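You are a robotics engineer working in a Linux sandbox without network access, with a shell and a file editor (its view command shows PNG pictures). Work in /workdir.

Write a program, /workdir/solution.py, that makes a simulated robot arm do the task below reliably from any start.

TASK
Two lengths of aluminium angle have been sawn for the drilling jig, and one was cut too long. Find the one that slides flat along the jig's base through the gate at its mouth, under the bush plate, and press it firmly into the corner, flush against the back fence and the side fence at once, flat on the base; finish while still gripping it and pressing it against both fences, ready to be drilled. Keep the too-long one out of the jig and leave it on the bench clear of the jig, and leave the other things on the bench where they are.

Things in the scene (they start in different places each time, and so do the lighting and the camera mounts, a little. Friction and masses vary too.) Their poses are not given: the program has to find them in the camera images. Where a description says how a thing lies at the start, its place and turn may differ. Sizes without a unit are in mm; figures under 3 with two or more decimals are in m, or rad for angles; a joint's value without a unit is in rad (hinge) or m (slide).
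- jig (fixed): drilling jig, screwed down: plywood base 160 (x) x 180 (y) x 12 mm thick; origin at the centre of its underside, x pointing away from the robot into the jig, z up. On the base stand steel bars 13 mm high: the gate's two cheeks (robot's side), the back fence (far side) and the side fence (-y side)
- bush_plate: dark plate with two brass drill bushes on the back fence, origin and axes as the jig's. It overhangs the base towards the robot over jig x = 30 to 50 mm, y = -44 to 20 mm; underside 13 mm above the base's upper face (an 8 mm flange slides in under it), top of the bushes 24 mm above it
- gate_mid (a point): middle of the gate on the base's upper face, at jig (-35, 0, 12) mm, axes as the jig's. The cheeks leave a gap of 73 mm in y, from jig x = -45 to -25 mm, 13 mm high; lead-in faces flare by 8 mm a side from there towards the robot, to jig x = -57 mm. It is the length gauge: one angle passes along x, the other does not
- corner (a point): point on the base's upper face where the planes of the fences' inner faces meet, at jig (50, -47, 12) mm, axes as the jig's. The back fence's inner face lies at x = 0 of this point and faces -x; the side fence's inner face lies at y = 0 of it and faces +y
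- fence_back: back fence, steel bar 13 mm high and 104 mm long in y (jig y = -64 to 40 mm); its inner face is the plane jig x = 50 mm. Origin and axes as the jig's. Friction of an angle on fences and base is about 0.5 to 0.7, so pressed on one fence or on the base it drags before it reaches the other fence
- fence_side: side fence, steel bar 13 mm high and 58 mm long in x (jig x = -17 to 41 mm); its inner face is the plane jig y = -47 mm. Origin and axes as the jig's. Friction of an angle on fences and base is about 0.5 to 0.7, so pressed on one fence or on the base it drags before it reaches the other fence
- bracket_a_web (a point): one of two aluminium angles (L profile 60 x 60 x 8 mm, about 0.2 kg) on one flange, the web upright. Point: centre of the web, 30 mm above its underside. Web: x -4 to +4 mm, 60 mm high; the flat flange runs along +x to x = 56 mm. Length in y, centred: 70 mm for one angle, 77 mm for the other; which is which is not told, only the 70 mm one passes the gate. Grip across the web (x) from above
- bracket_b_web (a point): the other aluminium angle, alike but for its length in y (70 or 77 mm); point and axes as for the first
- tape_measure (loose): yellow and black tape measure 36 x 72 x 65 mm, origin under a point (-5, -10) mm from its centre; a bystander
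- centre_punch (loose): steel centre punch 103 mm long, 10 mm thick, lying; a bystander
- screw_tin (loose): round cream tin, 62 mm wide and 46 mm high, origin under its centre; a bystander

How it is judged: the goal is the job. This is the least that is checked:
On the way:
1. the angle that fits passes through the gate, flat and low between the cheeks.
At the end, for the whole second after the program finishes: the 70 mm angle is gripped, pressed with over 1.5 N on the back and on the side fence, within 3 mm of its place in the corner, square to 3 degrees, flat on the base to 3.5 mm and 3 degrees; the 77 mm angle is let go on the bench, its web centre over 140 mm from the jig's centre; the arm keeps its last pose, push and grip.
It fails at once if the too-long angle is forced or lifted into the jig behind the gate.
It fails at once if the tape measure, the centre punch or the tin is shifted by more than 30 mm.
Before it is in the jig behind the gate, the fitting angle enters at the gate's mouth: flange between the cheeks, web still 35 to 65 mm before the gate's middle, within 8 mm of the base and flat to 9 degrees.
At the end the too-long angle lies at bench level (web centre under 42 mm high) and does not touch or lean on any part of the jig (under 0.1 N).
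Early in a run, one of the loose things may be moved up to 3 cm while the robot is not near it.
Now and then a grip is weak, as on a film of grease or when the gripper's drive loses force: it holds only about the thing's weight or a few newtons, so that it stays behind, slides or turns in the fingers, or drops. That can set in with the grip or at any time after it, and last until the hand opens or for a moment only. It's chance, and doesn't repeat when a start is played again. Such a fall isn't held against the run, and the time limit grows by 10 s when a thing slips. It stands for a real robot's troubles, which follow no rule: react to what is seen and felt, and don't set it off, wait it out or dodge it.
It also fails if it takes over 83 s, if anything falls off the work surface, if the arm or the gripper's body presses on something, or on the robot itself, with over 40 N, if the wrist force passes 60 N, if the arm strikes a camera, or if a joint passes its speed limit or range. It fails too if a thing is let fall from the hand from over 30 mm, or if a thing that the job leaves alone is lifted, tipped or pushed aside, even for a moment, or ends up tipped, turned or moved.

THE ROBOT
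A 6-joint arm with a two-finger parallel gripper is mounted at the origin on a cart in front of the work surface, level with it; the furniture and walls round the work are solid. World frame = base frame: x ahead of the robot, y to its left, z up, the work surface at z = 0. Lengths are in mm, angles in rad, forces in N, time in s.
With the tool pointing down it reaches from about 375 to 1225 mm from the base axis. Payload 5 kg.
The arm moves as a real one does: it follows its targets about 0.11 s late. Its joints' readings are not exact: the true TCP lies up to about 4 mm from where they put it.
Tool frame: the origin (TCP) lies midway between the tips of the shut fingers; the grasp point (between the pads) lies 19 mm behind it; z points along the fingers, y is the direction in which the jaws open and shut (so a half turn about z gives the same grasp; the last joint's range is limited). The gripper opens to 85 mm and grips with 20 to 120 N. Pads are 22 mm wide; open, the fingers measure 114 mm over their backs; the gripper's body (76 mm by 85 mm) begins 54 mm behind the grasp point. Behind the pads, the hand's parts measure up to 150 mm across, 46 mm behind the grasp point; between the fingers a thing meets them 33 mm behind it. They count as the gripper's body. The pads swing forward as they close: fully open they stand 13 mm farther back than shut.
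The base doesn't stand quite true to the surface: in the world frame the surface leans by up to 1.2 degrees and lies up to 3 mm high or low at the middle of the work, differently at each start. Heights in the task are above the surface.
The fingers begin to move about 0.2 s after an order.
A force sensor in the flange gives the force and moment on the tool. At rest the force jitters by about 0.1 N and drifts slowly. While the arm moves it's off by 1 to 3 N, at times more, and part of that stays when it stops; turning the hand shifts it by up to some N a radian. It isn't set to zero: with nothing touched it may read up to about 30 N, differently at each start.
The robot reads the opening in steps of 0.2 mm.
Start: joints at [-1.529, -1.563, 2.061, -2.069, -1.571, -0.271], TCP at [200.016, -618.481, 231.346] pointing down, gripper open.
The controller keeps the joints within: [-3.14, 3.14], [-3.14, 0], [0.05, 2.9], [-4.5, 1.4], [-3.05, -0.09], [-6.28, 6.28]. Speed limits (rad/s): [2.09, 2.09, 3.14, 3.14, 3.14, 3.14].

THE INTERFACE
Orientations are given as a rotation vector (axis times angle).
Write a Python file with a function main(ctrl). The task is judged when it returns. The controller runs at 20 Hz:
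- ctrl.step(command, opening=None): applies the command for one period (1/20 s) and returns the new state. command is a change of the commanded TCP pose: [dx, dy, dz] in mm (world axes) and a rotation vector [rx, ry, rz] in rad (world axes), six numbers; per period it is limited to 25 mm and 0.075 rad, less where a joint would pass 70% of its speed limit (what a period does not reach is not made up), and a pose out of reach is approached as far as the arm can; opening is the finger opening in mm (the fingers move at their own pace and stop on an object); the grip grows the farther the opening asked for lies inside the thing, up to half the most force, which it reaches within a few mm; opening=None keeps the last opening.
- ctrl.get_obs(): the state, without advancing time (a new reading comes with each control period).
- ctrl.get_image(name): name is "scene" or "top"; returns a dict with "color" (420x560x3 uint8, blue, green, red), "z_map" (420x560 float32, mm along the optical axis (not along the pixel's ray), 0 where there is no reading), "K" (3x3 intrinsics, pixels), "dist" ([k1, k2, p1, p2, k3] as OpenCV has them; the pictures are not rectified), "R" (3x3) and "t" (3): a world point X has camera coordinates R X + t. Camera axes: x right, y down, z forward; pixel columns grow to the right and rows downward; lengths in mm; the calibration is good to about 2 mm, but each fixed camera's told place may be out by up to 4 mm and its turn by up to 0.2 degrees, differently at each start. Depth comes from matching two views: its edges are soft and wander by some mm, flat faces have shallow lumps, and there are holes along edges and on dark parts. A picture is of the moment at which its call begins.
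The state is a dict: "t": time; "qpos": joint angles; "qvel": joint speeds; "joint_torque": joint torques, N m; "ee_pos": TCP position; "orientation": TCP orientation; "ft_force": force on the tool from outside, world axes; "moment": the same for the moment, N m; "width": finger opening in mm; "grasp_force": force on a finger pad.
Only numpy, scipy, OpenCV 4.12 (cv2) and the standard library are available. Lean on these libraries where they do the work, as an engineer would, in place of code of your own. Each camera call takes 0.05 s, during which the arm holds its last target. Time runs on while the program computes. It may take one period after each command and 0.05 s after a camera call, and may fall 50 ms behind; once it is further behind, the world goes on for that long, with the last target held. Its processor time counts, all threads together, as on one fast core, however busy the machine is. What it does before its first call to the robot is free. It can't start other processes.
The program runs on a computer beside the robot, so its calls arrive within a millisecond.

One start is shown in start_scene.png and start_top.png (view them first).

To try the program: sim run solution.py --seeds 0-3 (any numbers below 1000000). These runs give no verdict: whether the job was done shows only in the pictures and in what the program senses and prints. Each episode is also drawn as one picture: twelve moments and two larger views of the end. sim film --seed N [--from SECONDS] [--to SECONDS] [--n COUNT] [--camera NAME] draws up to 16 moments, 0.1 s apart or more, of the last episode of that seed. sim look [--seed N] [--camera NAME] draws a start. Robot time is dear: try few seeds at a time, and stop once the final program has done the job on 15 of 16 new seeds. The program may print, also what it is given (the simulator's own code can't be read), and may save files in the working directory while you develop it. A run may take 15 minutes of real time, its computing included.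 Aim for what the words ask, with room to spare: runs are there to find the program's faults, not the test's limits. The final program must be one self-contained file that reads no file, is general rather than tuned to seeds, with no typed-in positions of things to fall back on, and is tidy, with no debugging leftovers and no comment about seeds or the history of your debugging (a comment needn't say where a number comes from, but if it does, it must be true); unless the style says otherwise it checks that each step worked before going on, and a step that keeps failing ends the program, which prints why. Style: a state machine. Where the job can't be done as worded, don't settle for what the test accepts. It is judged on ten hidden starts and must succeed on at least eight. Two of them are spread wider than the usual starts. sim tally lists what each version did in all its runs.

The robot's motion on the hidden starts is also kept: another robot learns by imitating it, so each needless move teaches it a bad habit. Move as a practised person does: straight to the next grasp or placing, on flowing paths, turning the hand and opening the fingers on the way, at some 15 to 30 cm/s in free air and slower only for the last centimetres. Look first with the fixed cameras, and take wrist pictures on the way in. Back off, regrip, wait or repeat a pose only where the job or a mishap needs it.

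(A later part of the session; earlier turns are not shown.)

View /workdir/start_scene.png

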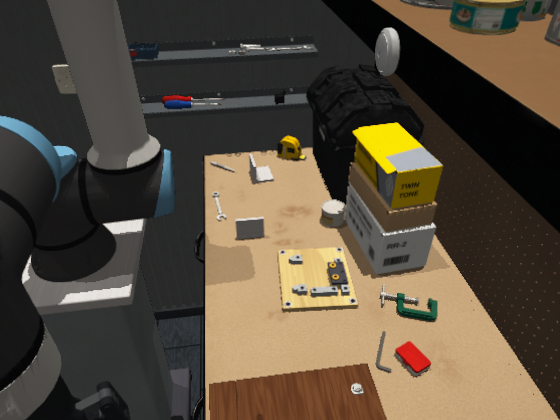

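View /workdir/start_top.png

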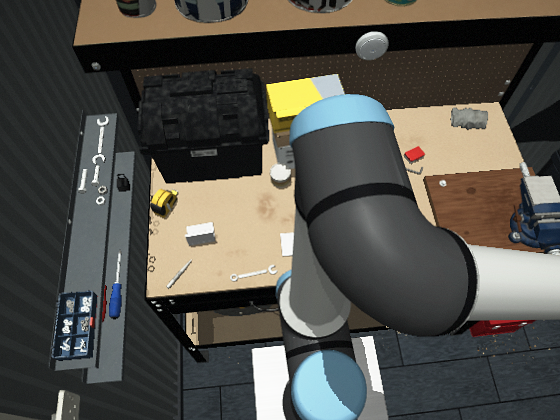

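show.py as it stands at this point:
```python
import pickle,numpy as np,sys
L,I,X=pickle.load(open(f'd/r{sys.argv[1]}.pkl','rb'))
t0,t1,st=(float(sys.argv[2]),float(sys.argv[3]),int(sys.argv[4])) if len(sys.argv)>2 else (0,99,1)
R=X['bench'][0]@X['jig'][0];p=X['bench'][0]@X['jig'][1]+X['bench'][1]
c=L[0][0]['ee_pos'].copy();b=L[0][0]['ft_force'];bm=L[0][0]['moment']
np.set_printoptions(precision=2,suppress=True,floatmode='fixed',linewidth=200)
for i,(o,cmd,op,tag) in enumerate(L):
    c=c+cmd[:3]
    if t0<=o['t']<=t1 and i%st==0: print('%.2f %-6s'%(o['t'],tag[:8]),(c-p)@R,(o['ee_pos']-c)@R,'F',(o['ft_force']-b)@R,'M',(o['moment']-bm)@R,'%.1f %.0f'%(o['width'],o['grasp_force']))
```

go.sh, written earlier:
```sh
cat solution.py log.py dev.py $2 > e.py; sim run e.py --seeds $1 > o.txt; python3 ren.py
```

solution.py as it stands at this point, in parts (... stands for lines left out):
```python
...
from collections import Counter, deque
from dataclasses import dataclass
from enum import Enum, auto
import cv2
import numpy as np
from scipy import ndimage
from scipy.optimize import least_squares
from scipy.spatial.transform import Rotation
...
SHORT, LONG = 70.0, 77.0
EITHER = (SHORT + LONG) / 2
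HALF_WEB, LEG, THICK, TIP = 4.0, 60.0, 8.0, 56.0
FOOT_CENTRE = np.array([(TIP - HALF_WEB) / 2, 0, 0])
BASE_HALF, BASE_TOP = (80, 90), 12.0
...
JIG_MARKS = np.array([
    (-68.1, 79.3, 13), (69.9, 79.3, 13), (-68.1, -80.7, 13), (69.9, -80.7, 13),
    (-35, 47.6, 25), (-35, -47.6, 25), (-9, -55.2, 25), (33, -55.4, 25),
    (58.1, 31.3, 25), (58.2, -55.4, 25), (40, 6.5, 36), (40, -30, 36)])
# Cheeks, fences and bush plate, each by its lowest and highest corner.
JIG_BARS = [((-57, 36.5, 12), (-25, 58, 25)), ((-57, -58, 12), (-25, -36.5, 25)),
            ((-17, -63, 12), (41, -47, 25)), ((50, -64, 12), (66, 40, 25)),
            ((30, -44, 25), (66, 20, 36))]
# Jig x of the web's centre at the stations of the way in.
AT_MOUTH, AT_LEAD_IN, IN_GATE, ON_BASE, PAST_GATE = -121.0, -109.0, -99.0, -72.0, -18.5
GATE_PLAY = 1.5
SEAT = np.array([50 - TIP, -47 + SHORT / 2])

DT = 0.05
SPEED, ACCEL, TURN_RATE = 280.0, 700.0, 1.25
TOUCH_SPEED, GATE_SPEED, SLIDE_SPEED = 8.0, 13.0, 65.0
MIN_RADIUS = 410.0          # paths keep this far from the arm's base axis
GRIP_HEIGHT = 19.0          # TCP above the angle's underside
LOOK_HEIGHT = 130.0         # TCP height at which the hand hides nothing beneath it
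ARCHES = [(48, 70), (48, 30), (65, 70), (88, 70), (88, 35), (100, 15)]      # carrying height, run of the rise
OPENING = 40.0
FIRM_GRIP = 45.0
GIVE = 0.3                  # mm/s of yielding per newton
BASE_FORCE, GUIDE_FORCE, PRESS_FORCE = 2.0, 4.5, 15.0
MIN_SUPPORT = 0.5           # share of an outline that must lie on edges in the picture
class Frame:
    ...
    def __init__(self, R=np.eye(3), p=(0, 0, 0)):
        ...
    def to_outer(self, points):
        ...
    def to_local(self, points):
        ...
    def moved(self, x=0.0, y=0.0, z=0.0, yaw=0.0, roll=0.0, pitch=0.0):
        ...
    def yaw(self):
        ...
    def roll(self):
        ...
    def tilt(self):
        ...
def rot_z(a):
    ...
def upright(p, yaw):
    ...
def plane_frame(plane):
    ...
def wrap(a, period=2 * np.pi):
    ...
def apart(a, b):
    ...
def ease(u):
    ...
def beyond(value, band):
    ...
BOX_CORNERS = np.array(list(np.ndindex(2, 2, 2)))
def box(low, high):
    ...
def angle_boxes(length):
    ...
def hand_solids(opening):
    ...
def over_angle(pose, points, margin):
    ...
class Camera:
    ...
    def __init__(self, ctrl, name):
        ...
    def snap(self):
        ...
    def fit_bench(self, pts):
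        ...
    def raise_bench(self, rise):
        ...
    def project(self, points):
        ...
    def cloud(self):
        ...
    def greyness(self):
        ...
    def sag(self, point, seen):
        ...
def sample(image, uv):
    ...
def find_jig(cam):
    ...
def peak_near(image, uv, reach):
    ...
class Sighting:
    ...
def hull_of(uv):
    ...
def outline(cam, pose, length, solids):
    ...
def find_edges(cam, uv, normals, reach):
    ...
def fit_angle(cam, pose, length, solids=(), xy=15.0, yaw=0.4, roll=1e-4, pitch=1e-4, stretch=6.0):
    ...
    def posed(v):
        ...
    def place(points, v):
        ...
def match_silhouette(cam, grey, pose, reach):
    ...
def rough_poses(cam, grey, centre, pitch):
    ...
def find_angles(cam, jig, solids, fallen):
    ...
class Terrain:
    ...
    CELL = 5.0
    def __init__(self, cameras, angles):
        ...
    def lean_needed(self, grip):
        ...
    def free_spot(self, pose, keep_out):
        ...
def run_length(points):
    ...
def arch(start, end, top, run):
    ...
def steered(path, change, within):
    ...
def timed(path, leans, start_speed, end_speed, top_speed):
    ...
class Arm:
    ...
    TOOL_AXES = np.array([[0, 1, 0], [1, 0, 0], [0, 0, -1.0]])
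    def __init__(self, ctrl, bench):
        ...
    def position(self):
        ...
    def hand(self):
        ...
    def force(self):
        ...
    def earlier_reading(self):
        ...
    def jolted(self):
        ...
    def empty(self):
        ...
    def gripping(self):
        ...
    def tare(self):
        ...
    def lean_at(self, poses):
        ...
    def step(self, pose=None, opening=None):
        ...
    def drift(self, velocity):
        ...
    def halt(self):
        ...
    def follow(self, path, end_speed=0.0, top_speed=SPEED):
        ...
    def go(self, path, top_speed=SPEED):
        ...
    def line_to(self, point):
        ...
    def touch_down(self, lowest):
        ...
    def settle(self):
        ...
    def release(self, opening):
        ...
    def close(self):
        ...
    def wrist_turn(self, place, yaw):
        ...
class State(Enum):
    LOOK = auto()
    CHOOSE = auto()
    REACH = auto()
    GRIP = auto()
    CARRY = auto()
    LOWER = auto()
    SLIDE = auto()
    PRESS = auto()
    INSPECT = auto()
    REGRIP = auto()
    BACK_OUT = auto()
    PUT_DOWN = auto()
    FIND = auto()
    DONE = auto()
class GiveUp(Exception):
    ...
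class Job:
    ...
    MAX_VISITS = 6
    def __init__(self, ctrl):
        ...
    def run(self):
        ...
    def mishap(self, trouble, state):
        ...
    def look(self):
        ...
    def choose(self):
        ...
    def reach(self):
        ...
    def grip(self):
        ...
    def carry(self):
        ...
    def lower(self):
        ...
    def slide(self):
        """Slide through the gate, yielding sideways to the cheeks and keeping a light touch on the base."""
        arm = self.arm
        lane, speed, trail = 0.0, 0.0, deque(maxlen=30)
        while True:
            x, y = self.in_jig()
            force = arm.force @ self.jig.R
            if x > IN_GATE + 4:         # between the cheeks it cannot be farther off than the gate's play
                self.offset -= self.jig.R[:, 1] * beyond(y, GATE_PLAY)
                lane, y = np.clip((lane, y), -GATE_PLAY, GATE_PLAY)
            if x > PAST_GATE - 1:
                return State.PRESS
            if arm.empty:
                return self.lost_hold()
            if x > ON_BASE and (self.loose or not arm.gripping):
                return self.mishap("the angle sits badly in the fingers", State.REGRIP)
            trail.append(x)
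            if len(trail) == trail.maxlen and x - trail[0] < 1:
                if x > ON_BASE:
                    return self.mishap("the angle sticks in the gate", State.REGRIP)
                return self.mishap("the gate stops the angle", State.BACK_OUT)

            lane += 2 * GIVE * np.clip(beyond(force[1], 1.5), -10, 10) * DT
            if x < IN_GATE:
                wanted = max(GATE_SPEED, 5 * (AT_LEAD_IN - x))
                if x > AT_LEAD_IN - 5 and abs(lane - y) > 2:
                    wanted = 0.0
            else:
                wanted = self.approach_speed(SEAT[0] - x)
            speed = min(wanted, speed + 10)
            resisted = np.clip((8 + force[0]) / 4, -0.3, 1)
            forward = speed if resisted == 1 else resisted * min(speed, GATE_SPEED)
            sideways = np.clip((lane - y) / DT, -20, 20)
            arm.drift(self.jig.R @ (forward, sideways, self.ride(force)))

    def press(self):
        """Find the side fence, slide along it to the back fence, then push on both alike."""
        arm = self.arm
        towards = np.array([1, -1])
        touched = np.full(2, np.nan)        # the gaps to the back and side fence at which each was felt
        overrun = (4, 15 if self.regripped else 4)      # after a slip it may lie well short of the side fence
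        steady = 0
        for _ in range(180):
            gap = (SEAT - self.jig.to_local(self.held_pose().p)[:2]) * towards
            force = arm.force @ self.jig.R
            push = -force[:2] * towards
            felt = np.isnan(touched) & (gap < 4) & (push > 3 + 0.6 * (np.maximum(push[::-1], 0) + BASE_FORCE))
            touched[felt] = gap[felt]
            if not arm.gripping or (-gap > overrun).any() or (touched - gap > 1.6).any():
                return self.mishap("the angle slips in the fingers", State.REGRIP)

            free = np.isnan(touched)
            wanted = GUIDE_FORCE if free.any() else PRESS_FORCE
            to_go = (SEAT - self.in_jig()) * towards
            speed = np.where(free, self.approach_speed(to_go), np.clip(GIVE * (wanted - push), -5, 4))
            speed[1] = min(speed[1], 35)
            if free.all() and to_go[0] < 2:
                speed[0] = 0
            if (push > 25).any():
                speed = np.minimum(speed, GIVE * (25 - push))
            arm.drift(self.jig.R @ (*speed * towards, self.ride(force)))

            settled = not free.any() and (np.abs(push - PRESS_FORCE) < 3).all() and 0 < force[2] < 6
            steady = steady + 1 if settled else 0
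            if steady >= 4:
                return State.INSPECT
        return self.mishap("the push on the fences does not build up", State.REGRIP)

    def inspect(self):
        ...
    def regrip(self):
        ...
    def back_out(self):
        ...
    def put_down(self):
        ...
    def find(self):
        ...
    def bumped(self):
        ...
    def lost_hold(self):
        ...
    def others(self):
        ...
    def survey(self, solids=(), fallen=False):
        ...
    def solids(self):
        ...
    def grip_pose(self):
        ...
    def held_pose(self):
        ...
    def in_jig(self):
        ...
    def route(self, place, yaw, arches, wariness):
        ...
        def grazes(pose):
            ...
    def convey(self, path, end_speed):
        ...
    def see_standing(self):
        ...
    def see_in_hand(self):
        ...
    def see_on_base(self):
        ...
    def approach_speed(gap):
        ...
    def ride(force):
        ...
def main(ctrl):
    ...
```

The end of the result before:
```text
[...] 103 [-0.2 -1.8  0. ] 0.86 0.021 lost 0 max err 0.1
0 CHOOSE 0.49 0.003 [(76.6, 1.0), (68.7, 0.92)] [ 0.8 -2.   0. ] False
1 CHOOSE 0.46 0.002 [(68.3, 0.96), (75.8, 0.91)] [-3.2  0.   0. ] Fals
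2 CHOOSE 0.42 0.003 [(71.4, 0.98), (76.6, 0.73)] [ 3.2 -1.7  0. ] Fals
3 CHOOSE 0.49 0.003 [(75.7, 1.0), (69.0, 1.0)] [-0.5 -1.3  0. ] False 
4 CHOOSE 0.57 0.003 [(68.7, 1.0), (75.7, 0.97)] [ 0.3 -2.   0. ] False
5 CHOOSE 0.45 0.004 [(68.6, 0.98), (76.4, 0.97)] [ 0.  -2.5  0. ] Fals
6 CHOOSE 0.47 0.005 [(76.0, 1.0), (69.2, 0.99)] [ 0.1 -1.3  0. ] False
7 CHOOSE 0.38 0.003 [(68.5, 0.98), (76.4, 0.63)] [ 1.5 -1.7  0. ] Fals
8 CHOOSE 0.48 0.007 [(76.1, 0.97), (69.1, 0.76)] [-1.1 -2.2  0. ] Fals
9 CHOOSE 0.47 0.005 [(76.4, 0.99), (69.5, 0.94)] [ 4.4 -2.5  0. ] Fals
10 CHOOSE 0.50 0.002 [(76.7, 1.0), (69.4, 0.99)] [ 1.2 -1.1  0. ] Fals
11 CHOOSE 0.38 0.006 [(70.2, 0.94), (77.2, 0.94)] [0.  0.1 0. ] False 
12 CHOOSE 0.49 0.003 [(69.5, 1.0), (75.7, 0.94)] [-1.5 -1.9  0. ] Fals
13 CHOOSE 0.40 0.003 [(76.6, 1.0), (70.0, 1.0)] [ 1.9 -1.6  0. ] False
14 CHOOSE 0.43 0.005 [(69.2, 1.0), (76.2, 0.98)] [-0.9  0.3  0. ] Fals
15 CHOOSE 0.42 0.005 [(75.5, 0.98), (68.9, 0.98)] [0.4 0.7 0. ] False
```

```bash
cd /workdir; python3 - <<'E'
s=open('solution.py').read()
a='''            if x > PAST_GATE - 1:
                return State.PRESS
'''
s=s.replace(a,'').replace('''            force = arm.force @ self.jig.R
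            if x > IN_GATE + 4:''',a+'''            force = arm.force @ self.jig.R
            if x > IN_GATE + 4:''')
s=s.replace('ON_BASE, PAST_GATE = -121.0, -109.0, -99.0, -72.0, -18.5','ON_BASE, PAST_GATE = -121.0, -109.0, -99.0, -72.0, -19.5').replace('PAST_GATE - 1:','PAST_GATE:')
open('solution.py','w').write(s)
E
cat > i3.py <<'E'

def inject(job,ctrl):
    f=job.lower;h=job.inspect;done=[]
    def g():
        r=f();job.loose=True;return r
    def k():
        if not done:
            done.append(1);return State.REGRIP
        return h()
    job.lower=g;job.inspect=k
E
sh go.sh 103 i3.py; python3 show.py 103 10.4 19 4; cat -n solution.py | sed -n '440,900p'
```

```text
seed 103: ran (23.55 s, 0.35 s of it while the program computed)
  peaks (forces smoothed over 0.04 s; joint_speed as a share of its limit): {'wrist_N': 23.8, 'joint_speed': 0.6}
  printed:
      fit reach 4.1 d [-0.2 -1.8  0. ] jig [151.5 400.2   0. ] yaw 0.5 roll 0.0 sup 0.86
      fit reach 4.1 d [3.4 3.  0. ] jig [151.5 400.2   0. ] yaw 0.5 roll 0.0 sup 0.86
      fit carry 5.7 d [ 0.2  2.1 -0. ] jig [151.1 401.6  15.3] yaw 0.3 roll -0.4 sup 0.72
      fit carry 5.7 d [ 2.7 20.  -0. ] jig [156.1 418.9   3.3] yaw 0.1 roll -0.8 sup 0.70
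      fit carry 7.7 d [-2.4  9.3 -0. ] jig [-93.7  46.1  84.8] yaw -0.0 roll -0.3 sup 0.89
      fit lower 9.1 d [-0.1 -0.4  0. ] jig [-121.    -0.6   12. ] yaw 0.2 roll -0.8 sup 0.97
    10.9 s: the angle sits badly in the fingers; next REGRIP
    14.2 s: the angle slips in the fingers; next REGRIP
      fit inspect 22.2 d [0. 0. 0.] jig [ -6. -12.  12.] yaw 0.0 roll 0.0 sup 0.00
    The angle is pressed with 16 N on the back fence and 15 N on the side fence.
    look@0.0 choose@0.5 reach@0.5 grip@4.8 carry@5.3 lower@8.2 slide@9.1 regrip@10.9 slide@12.1 press@13.1 regrip@14.2 slide@15.2 press@15.2 regrip@18.9 slide@20.0 press@20.0 inspect@22.1 L [75.7, 69.0] off [ -1.7   4.1 -19. ] end [ -3.6 -14.7]
seed 103 drawn, picture: /workdir/pics/film_33_103.png
1 run

10.50 slide  [-94.45  -4.12  30.94] [-2.61 -0.02  0.01] F [-4.79  1.23  0.15] M [ 0.45 -0.47 -0.04] 7.3 59
10.70 slide  [-83.25  -4.12  30.94] [-6.24 -0.00 -0.01] F [-4.48  1.65 -0.10] M [ 0.49 -0.51 -0.04] 7.3 59
10.90 slide  [-70.25  -4.12  30.90] [-6.72 -0.05  0.04] F [-4.38  0.99  0.82] M [ 0.45 -0.50 -0.05] 7.3 59
11.10 regrip [-70.31  -4.16  30.90] [-0.16 -0.11  0.07] F [-4.91  1.34  1.91] M [ 0.42 -0.40 -0.04] 7.3 59
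11.30 regrip [-71.03  -4.16  30.91] [ 0.70 -0.02 -0.01] F [-4.24  1.37 -0.08] M [ 0.53 -0.67 -0.02] 18.0 0
11.50 regrip [-77.00  -4.17  31.00] [ 2.15  0.01 -0.04] F [-3.86  1.44 -0.11] M [ 0.53 -0.62 -0.02] 18.0 0
11.70 regrip [-77.00  -4.17  31.00] [ 0.09  0.01 -0.00] F [-3.10  1.41 -0.63] M [ 0.53 -0.77 -0.04] 18.0 0
11.90 regrip [-77.00  -4.17  31.00] [ 0.04  0.01 -0.00] F [-3.15  1.19 -0.33] M [ 0.53 -0.77 -0.05] 18.0 0
12.10 slide  [-76.50  -4.13  30.99] [-0.37 -0.17  0.11] F [-4.05  0.95  2.07] M [ 0.47 -0.48 -0.03] 7.3 59
12.30 slide  [-69.50  -4.13  31.06] [-4.20 -0.12  0.05] F [-5.60  1.57  2.41] M [ 0.55 -0.26 -0.03] 7.3 59
12.50 slide  [-56.75  -4.13  31.04] [-6.65 -0.01  0.02] F [-4.51  2.35 -0.57] M [ 0.53 -0.49 -0.01] 7.3 59
12.70 slide  [-43.75  -4.13  30.95] [-6.71 -0.08  0.08] F [-4.76  1.27  1.21] M [ 0.53 -0.35 -0.02] 7.3 59
12.90 slide  [-30.75  -4.13  30.93] [-6.69 -0.12  0.08] F [-5.89  1.23  2.46] M [ 0.55 -0.34 -0.02] 7.3 59
13.10 slide  [-17.75  -4.13  30.94] [-6.70 -0.09  0.06] F [-4.70  1.00  2.29] M [ 0.56 -0.40 -0.01] 7.3 59
13.30 press  [ -9.27 -10.81  30.94] [-3.59  3.17  0.06] F [-4.09  1.87  1.03] M [ 0.64 -0.51 -0.02] 7.3 59
13.50 press  [ -6.58 -13.76  30.99] [-1.08  1.17  0.06] F [-4.93  2.48  3.51] M [ 0.74 -0.45 -0.02] 7.3 59
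13.70 press  [ -6.27 -14.93  31.02] [-0.04  0.52  0.04] F [-3.88  2.13  1.71] M [ 0.72 -0.56 -0.03] 7.3 59
13.90 press  [ -6.27 -16.03  31.01] [0.07 0.55 0.05] F [-4.03  1.90  1.60] M [ 0.75 -0.64 -0.03] 7.3 59
14.10 press  [ -6.27 -17.13  30.99] [0.08 0.55 0.06] F [-4.15  2.55  2.00] M [ 0.78 -0.62 -0.02] 7.3 59
14.30 regrip [ -6.25 -17.47  30.99] [ 0.02  0.16 -0.05] F [-3.58  3.91  0.36] M [ 1.15 -0.82 -0.00] 7.5 32
14.50 regrip [ -6.25 -17.47  30.99] [ 0.01  0.07 -0.03] F [-4.11  1.54 -0.42] M [ 0.54 -0.65 -0.01] 13.5 0
14.70 regrip [ -6.84 -16.13  31.00] [ 0.30 -0.57  0.00] F [-3.57  1.46 -0.16] M [ 0.55 -0.67 -0.02] 18.0 0
14.90 regrip [ -6.84 -16.13  31.00] [ 0.03  0.00 -0.00] F [-3.89  1.44 -0.28] M [ 0.53 -0.66 -0.03] 18.0 0
15.10 regrip [ -6.84 -16.13  31.00] [ 0.03  0.01 -0.00] F [-3.58  1.49 -0.56] M [ 0.52 -0.66 -0.02] 12.0 0
15.30 press  [ -6.18 -16.68  31.02] [-0.46  0.42  0.04] F [-6.34  6.06  8.26] M [ 1.72  0.19 -0.05] 7.3 61
15.50 press  [ -5.36 -16.69  31.69] [-0.70  0.36 -0.50] F [-5.19  5.21  0.08] M [ 1.60 -0.33 -0.06] 7.3 59
15.70 press  [ -4.26 -16.79  31.51] [-0.75  0.47 -0.17] F [-3.87  4.30 -1.56] M [ 1.33 -0.53 -0.05] 7.3 59
15.90 press  [ -3.16 -16.87  31.35] [-0.78  0.52 -0.21] F [-6.21  7.80  4.71] M [ 2.28  0.10 -0.10] 7.3 60
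16.10 press  [ -2.60 -16.99  31.94] [-0.92  0.71 -0.76] F [-18.23   5.77   7.26] M [ 1.69  3.32 -0.19] 7.3 61
16.30 press  [ -2.44 -17.66  32.04] [-1.05  1.19 -0.70] F [-17.52   8.64   6.18] M [ 2.61  3.18 -0.20] 7.3 60
16.50 press  [ -2.44 -17.98  32.46] [-1.08  1.40 -1.06] F [-15.75  10.41   3.46] M [ 3.13  2.72 -0.20] 7.3 60
16.70 press  [ -2.23 -18.33  32.49] [-1.26  1.66 -1.03] F [-18.28  14.54   7.95] M [ 4.30  3.30 -0.22] 7.3 61
16.90 press  [ -2.19 -18.46  32.78] [-1.27  1.75 -1.22] F [-15.49  12.19   0.45] M [ 3.79  2.60 -0.23] 7.3 59
17.10 press  [ -2.07 -18.64  32.82] [-1.37  1.88 -1.26] F [-19.44  16.58   7.50] M [ 4.92  3.58 -0.23] 7.3 61
17.30 press  [ -2.01 -18.73  32.92] [-1.42  1.96 -1.27] F [-16.00  13.56  -0.17] M [ 4.20  2.78 -0.22] 7.3 59
17.50 press  [ -1.97 -18.78  33.05] [-1.44  1.99 -1.42] F [-18.43  16.26   4.28] M [ 4.89  3.44 -0.22] 7.3 60
17.70 press  [ -1.88 -18.88  33.00] [-1.51  2.08 -1.33] F [-18.05  15.94   2.97] M [ 4.81  3.34 -0.23] 7.3 60
17.90 press  [ -1.89 -18.86  33.17] [-1.48  2.06 -1.47] F [-16.94  15.11  -0.41] M [ 4.51  3.06 -0.22] 7.3 59
18.10 press  [ -1.79 -18.92  33.10] [-1.55  2.13 -1.41] F [-19.49  17.70   5.78] M [ 5.31  3.77 -0.24] 7.3 60
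18.30 press  [ -1.79 -18.90  33.19] [-1.54  2.13 -1.44] F [-16.41  14.52  -1.71] M [ 4.50  2.99 -0.24] 7.3 59
18.50 press  [ -1.76 -18.91  33.21] [-1.56  2.14 -1.49] F [-19.84  17.68   5.68] M [ 5.33  3.89 -0.23] 7.3 60
18.70 press  [ -1.71 -18.95  33.19] [-1.60  2.18 -1.42] F [-17.54  15.31   0.32] M [ 4.72  3.30 -0.24] 7.3 59
18.90 press  [ -1.73 -18.92  33.31] [-1.57  2.14 -1.55] F [-18.31  16.19   1.68] M [ 4.89  3.53 -0.23] 7.3 60
   440	        towards = towards[np.argsort(np.hypot(*towards.T))[:30]].mean(0)
   441	        distance, bearing = np.hypot(*towards), np.arctan2(towards[1], towards[0])
   442	        hand = max(48, np.abs([np.cos(bearing - grip[3]), np.sin(bearing - grip[3])]) @ (66, 12))
   443	        return np.clip((hand + 32 - distance) / 65, 0, 0.35) * np.array([np.sin(bearing), -np.cos(bearing), 0])
   444	
   445	    def free_spot(self, pose, keep_out):
   446	        """The handiest place to stand an angle now at pose, outside the discs (centre, radius); or None."""
   447	        room = np.min([self.room] + [np.linalg.norm(self.cells - c, axis=2) - r for c, r in keep_out], axis=0)
   448	        webs = self.cells - rot_z(pose.yaw) @ FOOT_CENTRE
   449	        way = np.linalg.norm((webs - pose.p)[..., :2], axis=2)
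   450	        if room.flat[way.argmin()] > 50:
   451	            return pose.p * (1, 1, 0)
   452	        cost = way + 2 * np.maximum(70 - room, 0)
   453	        cost[(room < 54) | (np.linalg.norm(webs, axis=2) < MIN_RADIUS - 20)] = np.inf
   454	        return webs.reshape(-1, 3)[cost.argmin()] if np.isfinite(cost.min()) else None
   455	
   456	
   457	# ---------------------------------------------------------------- moving
   458	
   459	def run_length(points):
   460	    return np.r_[0, np.cumsum(np.linalg.norm(np.diff(points, axis=0), axis=1))]
   461	
   462	
   463	def arch(start, end, top, run):
   464	    """A dense path of (x, y, z, yaw) that goes over at height top and comes down vertically.
   465	
   466	    It rises and falls within run of its ends, turns on the way and bows round the arm's base."""
   467	    span = max(apart(start, end), 1e-3)
   468	    run = min(run, span / 2)
   469	    u = np.linspace(0, 1, 40)
   470	    if start[2] > top:
   471	        out = np.c_[(span - run) * u, top + (start[2] - top) * (1 - ease(u))]
   472	    else:
   473	        out = np.c_[run * u ** 2, top + (start[2] - top) * (1 - u) ** 2]
   474	    side = np.vstack([out, np.c_[span - run * (1 - u) ** 2, top + (end[2] - top) * u ** 2]])
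   475	    along = run_length(side * (1 + 60 * abs(end[3] - start[3]) / span, 1))
   476	    even = np.linspace(0, along[-1], max(int(along[-1] / 2), 20))
   477	    share = np.interp(even, along, side[:, 0]) / span
   478	    xy = start[:2] + share[:, None] * (end[:2] - start[:2])
   479	    radius, bow = np.hypot(*xy.T), np.sin(np.pi * share)
   480	    least = min(MIN_RADIUS, radius[0], radius[-1])
   481	    xy *= (1 + max(((least - radius) / (bow + 0.05)).max(), 0) * bow / radius)[:, None]
   482	    yaw = start[3] + (end[3] - start[3]) * (share + ease(share)) / 2
   483	    return np.c_[xy, np.interp(even, along, side[:, 1]), yaw]
   484	
   485	
   486	def steered(path, change, within):
   487	    """The path with a change of pose blended in over its first millimetres."""
   488	    along = run_length(path[:, :3])
   489	    return path + np.outer(ease(along / min(within, along[-1])), change)
   490	
   491	
   492	def timed(path, leans, start_speed, end_speed, top_speed):
   493	    """One pose per period along a path, within the limits on speed, acceleration and turning.
   494	
   495	    A path that starts or ends at speed does so for a picture, during which the target is held;
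   496	    half a period is made up on each side of it."""
   497	    delta = np.diff(path, axis=0)
   498	    turn = np.hypot(delta[:, 3], 1.6 * np.diff(run_length(leans))) + 1e-9
   499	    ds = np.hypot(np.linalg.norm(delta[:, :3], axis=1), 60 * turn)
   500	    bend = np.r_[0, np.linalg.norm(np.diff(delta[:, :3] / ds[:, None], axis=0), axis=1) / ds[1:]]
   501	    limit = np.minimum(TURN_RATE * ds / turn, np.sqrt(1.3 * ACCEL / (bend + 1e-9)))
   502	    v = np.minimum(np.r_[limit, end_speed], top_speed)
   503	    v[0] = min(v[0], start_speed)
   504	    for i in range(len(ds)):
   505	        v[i + 1] = min(v[i + 1], np.sqrt(v[i] ** 2 + 2 * ACCEL * ds[i]))
   506	    for i in reversed(range(len(ds))):
   507	        v[i] = min(v[i], np.sqrt(v[i + 1] ** 2 + 1.2 * ACCEL * ds[i]))
   508	    t = np.r_[0, np.cumsum(2 * ds / (v[1:] + v[:-1] + 1e-6))]
   509	    first, last = (DT / 2 * (speed > 50) for speed in (v[0], v[-1]))
   510	    periods = max(round((t[-1] - first - last) / DT), 1)
   511	    ticks = np.r_[np.linspace(first, t[-1] - last, periods + 1)[1:-1], t[-1]]
   512	    return np.stack([np.interp(ticks, t, c) for c in path.T], 1)
   513	
   514	
   515	class Arm:
   516	    """The hand. A pose is the TCP's (x, y, z, yaw); at yaw 0 the jaws open along x.
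   517	
   518	    It is kept square to the bench, except above a tight spot, where it leans clear."""
   519	
   520	    TOOL_AXES = np.array([[0, 1, 0], [1, 0, 0], [0, 0, -1.0]])
   521	
   522	    def __init__(self, ctrl, bench):
   523	        self.ctrl, self.bench = ctrl, bench
   524	        self.obs = ctrl.get_obs()
   525	        self.attitude = Rotation.from_rotvec(self.obs["orientation"])
   526	        self.target = np.r_[self.position, self.hand.yaw]
   527	        self.tight_spot, self.lean = np.zeros(2), np.zeros(3)
   528	        self.speed = 0.0
   529	        self.readings = deque([self.obs["ft_force"] @ bench.R] * 5, maxlen=5)
   530	        self.tare()
   531	
   532	    @property
   533	    def position(self):
   534	        return self.bench.to_local(self.obs["ee_pos"])
   535	
   536	    @property
   537	    def hand(self):
   538	        tool = Rotation.from_rotvec(self.obs["orientation"]).as_matrix()
   539	        return Frame(self.bench.R.T @ tool @ self.TOOL_AXES, self.position)
   540	
   541	    @property
   542	    def force(self):
   543	        return self.readings[-1] - self.zero
   544	
   545	    @property
   546	    def earlier_reading(self):
   547	        return np.median(list(self.readings)[:3], axis=0)
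   548	
   549	    @property
   550	    def jolted(self):
   551	        """Whether the force has just grown by more than motion alone makes it."""
   552	        now, earlier = self.readings[-1], self.earlier_reading
   553	        jump, force, earlier_force = np.linalg.norm([now - earlier, now - self.zero, earlier - self.zero], axis=1)
   554	        return jump > 12 and force > earlier_force
   555	
   556	    @property
   557	    def empty(self):
   558	        return self.obs["width"] < THICK / 2
   559	
   560	    @property
   561	    def gripping(self):
   562	        return abs(self.obs["width"] - THICK) < 3 and self.obs["grasp_force"] > FIRM_GRIP
   563	
   564	    def tare(self):
   565	        self.zero = self.earlier_reading
   566	
   567	    def lean_at(self, poses):
   568	        near = ease((220 - np.linalg.norm(poses[..., :2] - self.tight_spot, axis=-1)) / 170)
   569	        return np.multiply.outer(near * ease((poses[..., 2] - GRIP_HEIGHT - 7) / 36), self.lean)
   570	
   571	    def step(self, pose=None, opening=None):
   572	        pose = self.target if pose is None else np.array(pose, float)
   573	        lean = Rotation.from_rotvec(self.lean_at(pose)).as_matrix()
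   574	        wanted = Rotation.from_matrix(self.bench.R @ lean @ rot_z(pose[3]) @ self.TOOL_AXES)
   575	        spin = (wanted * self.attitude.inv()).as_rotvec()
   576	        spin /= max(np.linalg.norm(spin / (0.045, 0.045, 0.07)), 1)
   577	        shift = self.bench.R @ (pose - self.target)[:3]
   578	        self.obs = self.ctrl.step(np.r_[shift, spin], opening)
   579	        self.attitude = Rotation.from_rotvec(spin) * self.attitude
   580	        self.target, self.speed = pose, np.linalg.norm(shift) / DT
   581	        self.readings.append(self.obs["ft_force"] @ self.bench.R)
   582	
   583	    def drift(self, velocity):
   584	        self.step(self.target + np.r_[velocity, 0] * DT)
   585	
   586	    def halt(self):
   587	        """Stop short of where the target has run ahead to."""
   588	        back = 0.5 * (self.position - self.target[:3])
   589	        self.step(self.target + np.r_[back, 0])
   590	        self.step()
   591	
   592	    def follow(self, path, end_speed=0.0, top_speed=SPEED):
   593	        """Move along a path, yielding after each period so that the caller can watch and break off."""
   594	        for pose in timed(path, self.lean_at(path), self.speed, end_speed, top_speed):
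   595	            self.step(pose)
   596	            yield pose
   597	        self.speed = min(self.speed, end_speed)
   598	
   599	    def go(self, path, top_speed=SPEED):
   600	        for _ in self.follow(path, top_speed=top_speed):
   601	            pass
   602	
   603	    def line_to(self, point):
   604	        return np.linspace(self.target, np.r_[point, self.target[3]], 30)
   605	
   606	    def touch_down(self, lowest):
   607	        """Sink slowly until something is felt, and zero the force at its value just before."""
   608	        while self.target[2] > lowest and not self.empty:
   609	            self.drift((0, 0, -TOUCH_SPEED))
   610	            self.tare()
   611	            if self.force[2] > 2.5:
   612	                self.step(np.r_[self.target[:2], self.position[2] + 0.03 * self.force[2], self.target[3]])
< truncated lines 234-246 >
...5	
   626	    def close(self):
   627	        """Close on a web, yielding if that wedges the angle; True if it is then held firmly."""
   628	        self.tare()
   629	        for _ in range(50):
   630	            self.step(self.target + np.r_[2 * GIVE * beyond(self.force, 6), 0] * DT, opening=0)
   631	            if self.obs["width"] < THICK + 1:
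   632	                break
   633	        for _ in range(4):
   634	            self.step()
   635	            if self.gripping:
   636	                return True
   637	        return False
   638	
   639	    def wrist_turn(self, place, yaw):
   640	        """Roughly the last joint's value with the hand at this place and yaw."""
   641	        swing = np.arctan2(place[1], place[0]) - np.arctan2(self.target[1], self.target[0])
   642	        return self.obs["qpos"][5] + swing - (yaw - self.target[3])
   643	
   644	
   645	# ---------------------------------------------------------------- the job
   646	
   647	class State(Enum):
   648	    LOOK = auto()
   649	    CHOOSE = auto()
   650	    REACH = auto()
   651	    GRIP = auto()
   652	    CARRY = auto()
   653	    LOWER = auto()
   654	    SLIDE = auto()
   655	    PRESS = auto()
   656	    INSPECT = auto()
   657	    REGRIP = auto()
   658	    BACK_OUT = auto()
   659	    PUT_DOWN = auto()
   660	    FIND = auto()
   661	    DONE = auto()
   662	
   663	
   664	class GiveUp(Exception):
   665	    pass
   666	
   667	
   668	class Job:
   669	    """Each state is the method of its name; it checks its own work and returns the next state."""
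   670	
   671	    MAX_VISITS = 6
   672	
   673	    def __init__(self, ctrl):
   674	        self.ctrl = ctrl
   675	        self.scene = self.top = self.arm = self.jig = self.terrain = self.home = None
   676	        self.angles = []
   677	        self.angle = None               # the one being handled
   678	        self.clearing = False           # it is only being moved out of the way
   679	        self.to_arm = np.zeros(3)       # from the scene camera's places to the arm's
   680	        self.offset = np.zeros(3)       # from the TCP to the held angle as the scene camera sees it
   681	        self.flip = 0.0                 # from the hand's yaw to the held angle's
   682	        self.sag = 0.0                  # how far it may have slid down in the fingers
   683	        self.loose = False              # it sits badly in the fingers
   684	        self.regripped = False          # it has been taken afresh in the jig
   685	        self.searched = False           # it has been looked for after a mishap
   686	        self.trouble = "none"
   687	
   688	    def run(self):
   689	        state, visits = State.LOOK, Counter()
   690	        try:
   691	            while state is not State.DONE:
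   692	                visits[state] += 1
   693	                if visits[state] > self.MAX_VISITS:
   694	                    raise GiveUp(f"it keeps failing; last trouble: {self.trouble}")
   695	                state = getattr(self, state.name.lower())()
   696	        except GiveUp as reason:
   697	            print(f"Stopped in {state.name}: {reason}")
   698	
   699	    def mishap(self, trouble, state):
   700	        self.trouble = trouble
   701	        print(f"{self.ctrl.get_obs()['t']:.1f} s: {trouble}; next {state.name}")
   702	        return state
   703	
   704	    # ---- the way in
   705	
   706	    def look(self):
   707	        """Find the bench, the jig and both angles, and measure the angles."""
   708	        self.scene, self.top = Camera(self.ctrl, "scene"), Camera(self.ctrl, "top")
   709	        self.jig = find_jig(self.scene)
   710	        if self.jig is None:
   711	            return self.mishap("the jig is not seen", State.LOOK)
   712	        self.scene.raise_bench(self.jig.p[2])       # the jig's size gives range better than depth does
   713	        self.jig.p[2] = 0
   714	        self.angles = self.survey()[:2]
   715	        if not any(a.length < EITHER for a in self.angles) and len(self.angles) < 2:
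   716	            return self.mishap("no angle that fits is seen", State.LOOK)
   717	        self.terrain = Terrain((self.scene, self.top), self.angles)
   718	
   719	        # The bench lies nearer to z = 0 than either camera's error, so its height is drawn towards 0.
   720	        middle = np.r_[np.mean([self.jig.p] + [a.pose.p for a in self.angles], axis=0)[:2], 1]
   721	        plane = 0.7 * self.scene.plane + 0.3 * self.top.plane
   722	        plane[2] += (0.3 * self.scene.plane + 0.1 * self.top.plane - plane) @ middle
   723	        self.arm = Arm(self.ctrl, plane_frame(plane))
   724	        self.home = self.arm.target
   725	        return State.CHOOSE
   726	
   727	    def choose(self):
   728	        """Take the shorter angle, unless the longer one must first be moved clear of the jig."""
   729	        fitting, *spare = sorted(self.angles, key=lambda a: a.length + 5 * a.refusals)
   730	        mouth = self.jig.to_outer([(x, y, 0) for x in range(-140, -79, 10) for y in range(-40, 41, 10)])
   731	        in_the_way = [a for a in spare if apart(a.pose.p, self.jig.p) < 144 or over_angle(a.pose, mouth, 3).any()]
   732	        self.clearing = bool(in_the_way)
   733	        self.angle = in_the_way[0] if in_the_way else fitting
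   734	        return State.REACH
   735	
   736	    def reach(self):
   737	        """Swing over to the angle, look at it once more from just above, and come down astride its web."""
   738	        arm, angle = self.arm, self.angle
   739	        grip = self.grip_pose()
   740	        if not arm.lean_at(arm.target).any():
   741	            arm.tight_spot, arm.lean = grip[:2], self.terrain.lean_needed(grip)
   742	        path = arch(arm.target, grip, LOOK_HEIGHT, 80)
   743	        last_look = max(np.argmax(np.linalg.norm(path[:, :2] - grip[:2], axis=1) < 22), 1)
   744	        arm.step(opening=OPENING)
   745	        for _ in arm.follow(path[:last_look + 1], end_speed=130):
   746	            if arm.jolted:
   747	                return self.bumped()
   748	
   749	        seen = self.see_standing()
   750	        if seen:
   751	            angle.pose = seen.pose
   752	        elif not self.searched:
   753	            arm.halt()
   754	            return self.mishap("the angle is not where it was", State.FIND)
   755	        change = self.grip_pose() - grip
   756	        change[3] = wrap(change[3], np.pi)
   757	        for _ in arm.follow(steered(path[last_look:], change, 40), top_speed=170):
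   758	            if arm.jolted:
   759	                return self.bumped()
   760	        return State.GRIP
   761	
   762	    def grip(self):
   763	        """Close on the web."""
   764	        arm, height = self.arm, self.arm.target[2]
   765	        if not arm.close():
   766	            if abs(arm.obs["width"] - THICK) > 3:
   767	                return self.mishap("the web is not between the fingers", State.FIND)
   768	            arm.release(20)
   769	            return self.mishap("the grip is weak", State.GRIP)
   770	        self.flip = np.pi * np.round((self.angle.pose.yaw - arm.target[3]) / np.pi)
   771	        self.offset = self.angle.pose.p - arm.position
   772	        self.sag = 0.0
   773	        if self.angle.pose.tilt > 0.1 or arm.target[2] > height + 2:
   774	            return self.mishap("the angle did not lie flat", State.PUT_DOWN)
   775	        return State.PUT_DOWN if self.clearing else State.CARRY
   776	
   777	    def carry(self):
   778	        """Take the angle to just above the base before the gate, watching that it stays in the fingers."""
   779	        arm = self.arm
   780	        hover = self.jig.to_outer((AT_MOUTH, 0, BASE_TOP + 4.5))
   781	        path = self.route(hover, self.jig.yaw, ARCHES, wariness=4)
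   782	        lifted = np.argmax(path[:, 2] > min(path[0, 2] + 34, path[:, 2].max() - 3))
   783	        arriving = max(np.argmax(np.linalg.norm(path[:, :2] - path[-1, :2], axis=1) < 30), lifted + 1)
   784	
   785	        if not self.convey(path[:lifted + 1], 150):
   786	            return self.lost_hold()
   787	        self.see_in_hand()
   788	        if self.sag > 10:
   789	            return self.mishap("the angle did not come up with the hand", State.PUT_DOWN)
   790	        if not self.convey(path[lifted:arriving + 1], 110):
   791	            return self.lost_hold()
   792	        seen = self.see_in_hand()
   793	        if seen is None or self.sag > 20 or abs(seen.pose.roll - self.held_pose().roll) > 0.14:
   794	            return self.mishap("the angle has shifted in the fingers", State.PUT_DOWN)
   795	        change = np.r_[(self.held_pose().p - seen.pose.p)[:2], self.sag, 0]
   796	        self.offset -= (*change[:2], 0)
   797	        # From here even a weak grip lands the flange on the base, where it can be taken afresh.
   798	        for _ in arm.follow(steered(path[arriving:], change, 40), TOUCH_SPEED):
   799	            if arm.empty or arm.jolted:
   800	                return self.lost_hold()
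   801	        return State.LOWER
   802	
   803	    def lower(self):
   804	        """Set the flange on the base and see exactly where it lies before the gate."""
   805	        arm = self.arm
   806	        expected = BASE_TOP - self.offset[2]
   807	        felt = arm.touch_down(expected - 6)
   808	        if arm.empty:
   809	            return self.lost_hold()
   810	        slid = arm.target[2] - expected
   811	        seen = self.see_on_base()
   812	        if seen is None or abs(seen.pose.roll) > 0.12:
   813	            self.sag = max(slid, 0) + 8
   814	            return self.mishap("the angle does not lie flat before the gate", State.PUT_DOWN)
   815	        self.loose = not felt or abs(slid) > 6 or abs(seen.pose.roll) > 0.045
   816	        return State.SLIDE
   817	
   818	    def slide(self):
   819	        """Slide through the gate, yielding sideways to the cheeks and keeping a light touch on the base."""
   820	        arm = self.arm
   821	        lane, speed, trail = 0.0, 0.0, deque(maxlen=30)
   822	        while True:
   823	            x, y = self.in_jig()
   824	            if x > PAST_GATE:
   825	                return State.PRESS
   826	            force = arm.force @ self.jig.R
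   827	            if x > IN_GATE + 4:         # between the cheeks it cannot be farther off than the gate's play
   828	                self.offset -= self.jig.R[:, 1] * beyond(y, GATE_PLAY)
   829	                lane, y = np.clip((lane, y), -GATE_PLAY, GATE_PLAY)
   830	            if arm.empty:
   831	                return self.lost_hold()
   832	            if x > ON_BASE and (self.loose or not arm.gripping):
   833	                return self.mishap("the angle sits badly in the fingers", State.REGRIP)
   834	            trail.append(x)
   835	            if len(trail) == trail.maxlen and x - trail[0] < 1:
   836	                if x > ON_BASE:
   837	                    return self.mishap("the angle sticks in the gate", State.REGRIP)
   838	                return self.mishap("the gate stops the angle", State.BACK_OUT)
   839	
   840	            lane += 2 * GIVE * np.clip(beyond(force[1], 1.5), -10, 10) * DT
   841	            if x < IN_GATE:
   842	                wanted = max(GATE_SPEED, 5 * (AT_LEAD_IN - x))
   843	                if x > AT_LEAD_IN - 5 and abs(lane - y) > 2:
   844	                    wanted = 0.0
   845	            else:
   846	                wanted = self.approach_speed(SEAT[0] - x)
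   847	            speed = min(wanted, speed + 10)
   848	            resisted = np.clip((8 + force[0]) / 4, -0.3, 1)
   849	            forward = speed if resisted == 1 else resisted * min(speed, GATE_SPEED)
   850	            sideways = np.clip((lane - y) / DT, -20, 20)
   851	            arm.drift(self.jig.R @ (forward, sideways, self.ride(force)))
   852	
   853	    def press(self):
   854	        """Find the side fence, slide along it to the back fence, then push on both alike."""
   855	        arm = self.arm
   856	        towards = np.array([1, -1])
   857	        touched = np.full(2, np.nan)        # the gaps to the back and side fence at which each was felt
   858	        overrun = (4, 15 if self.regripped else 4)      # after a slip it may lie well short of the side fence
   859	        steady = 0
   860	        for _ in range(180):
   861	            gap = (SEAT - self.jig.to_local(self.held_pose().p)[:2]) * towards
   862	            force = arm.force @ self.jig.R
   863	            push = -force[:2] * towards
   864	            felt = np.isnan(touched) & (gap < 4) & (push > 3 + 0.6 * (np.maximum(push[::-1], 0) + BASE_FORCE))
   865	            touched[felt] = gap[felt]
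   866	            if not arm.gripping or (-gap > overrun).any() or (touched - gap > 1.6).any():
   867	                return self.mishap("the angle slips in the fingers", State.REGRIP)
   868	
   869	            free = np.isnan(touched)
   870	            wanted = GUIDE_FORCE if free.any() else PRESS_FORCE
   871	            to_go = (SEAT - self.in_jig()) * towards
   872	            speed = np.where(free, self.approach_speed(to_go), np.clip(GIVE * (wanted - push), -5, 4))
   873	            speed[1] = min(speed[1], 35)
   874	            if free.all() and to_go[0] < 2:
   875	                speed[0] = 0
   876	            if (push > 25).any():
   877	                speed = np.minimum(speed, GIVE * (25 - push))
   878	            arm.drift(self.jig.R @ (*speed * towards, self.ride(force)))
   879	
   880	            settled = not free.any() and (np.abs(push - PRESS_FORCE) < 3).all() and 0 < force[2] < 6
   881	            steady = steady + 1 if settled else 0
   882	            if steady >= 4:
   883	                return State.INSPECT
   884	        return self.mishap("the push on the fences does not build up", State.REGRIP)
   885	
   886	    def inspect(self):
   887	        """See that the angle lies in the corner, and feel that it is still pressed there."""
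   888	        self.scene.snap()
   889	        seated = self.jig.moved(*SEAT, BASE_TOP)
   890	        seen = fit_angle(self.scene, seated, SHORT, self.solids(), xy=4, yaw=0.005, stretch=0.3)
   891	        # Little of it shows among the steel bars, so after a fresh grip the feel of the fences decides.
   892	        if not self.regripped and seen.support > MIN_SUPPORT and apart(seen.pose.p, seated.p) > 2.2:
   893	            return self.mishap("the angle is not seen in the corner", State.REGRIP)
   894	        self.arm.step()
   895	        push = self.arm.force @ self.jig.R[:, :2] * (-1, 1)
   896	        if not self.arm.gripping or push.min() < PRESS_FORCE - 5:
   897	            return self.mishap("the push on the fences has faded", State.REGRIP)
   898	        print(f"The angle is pressed with {push[0]:.0f} N on the back fence and {push[1]:.0f} N on the side fence.")
   899	        return State.DONE
   900
```

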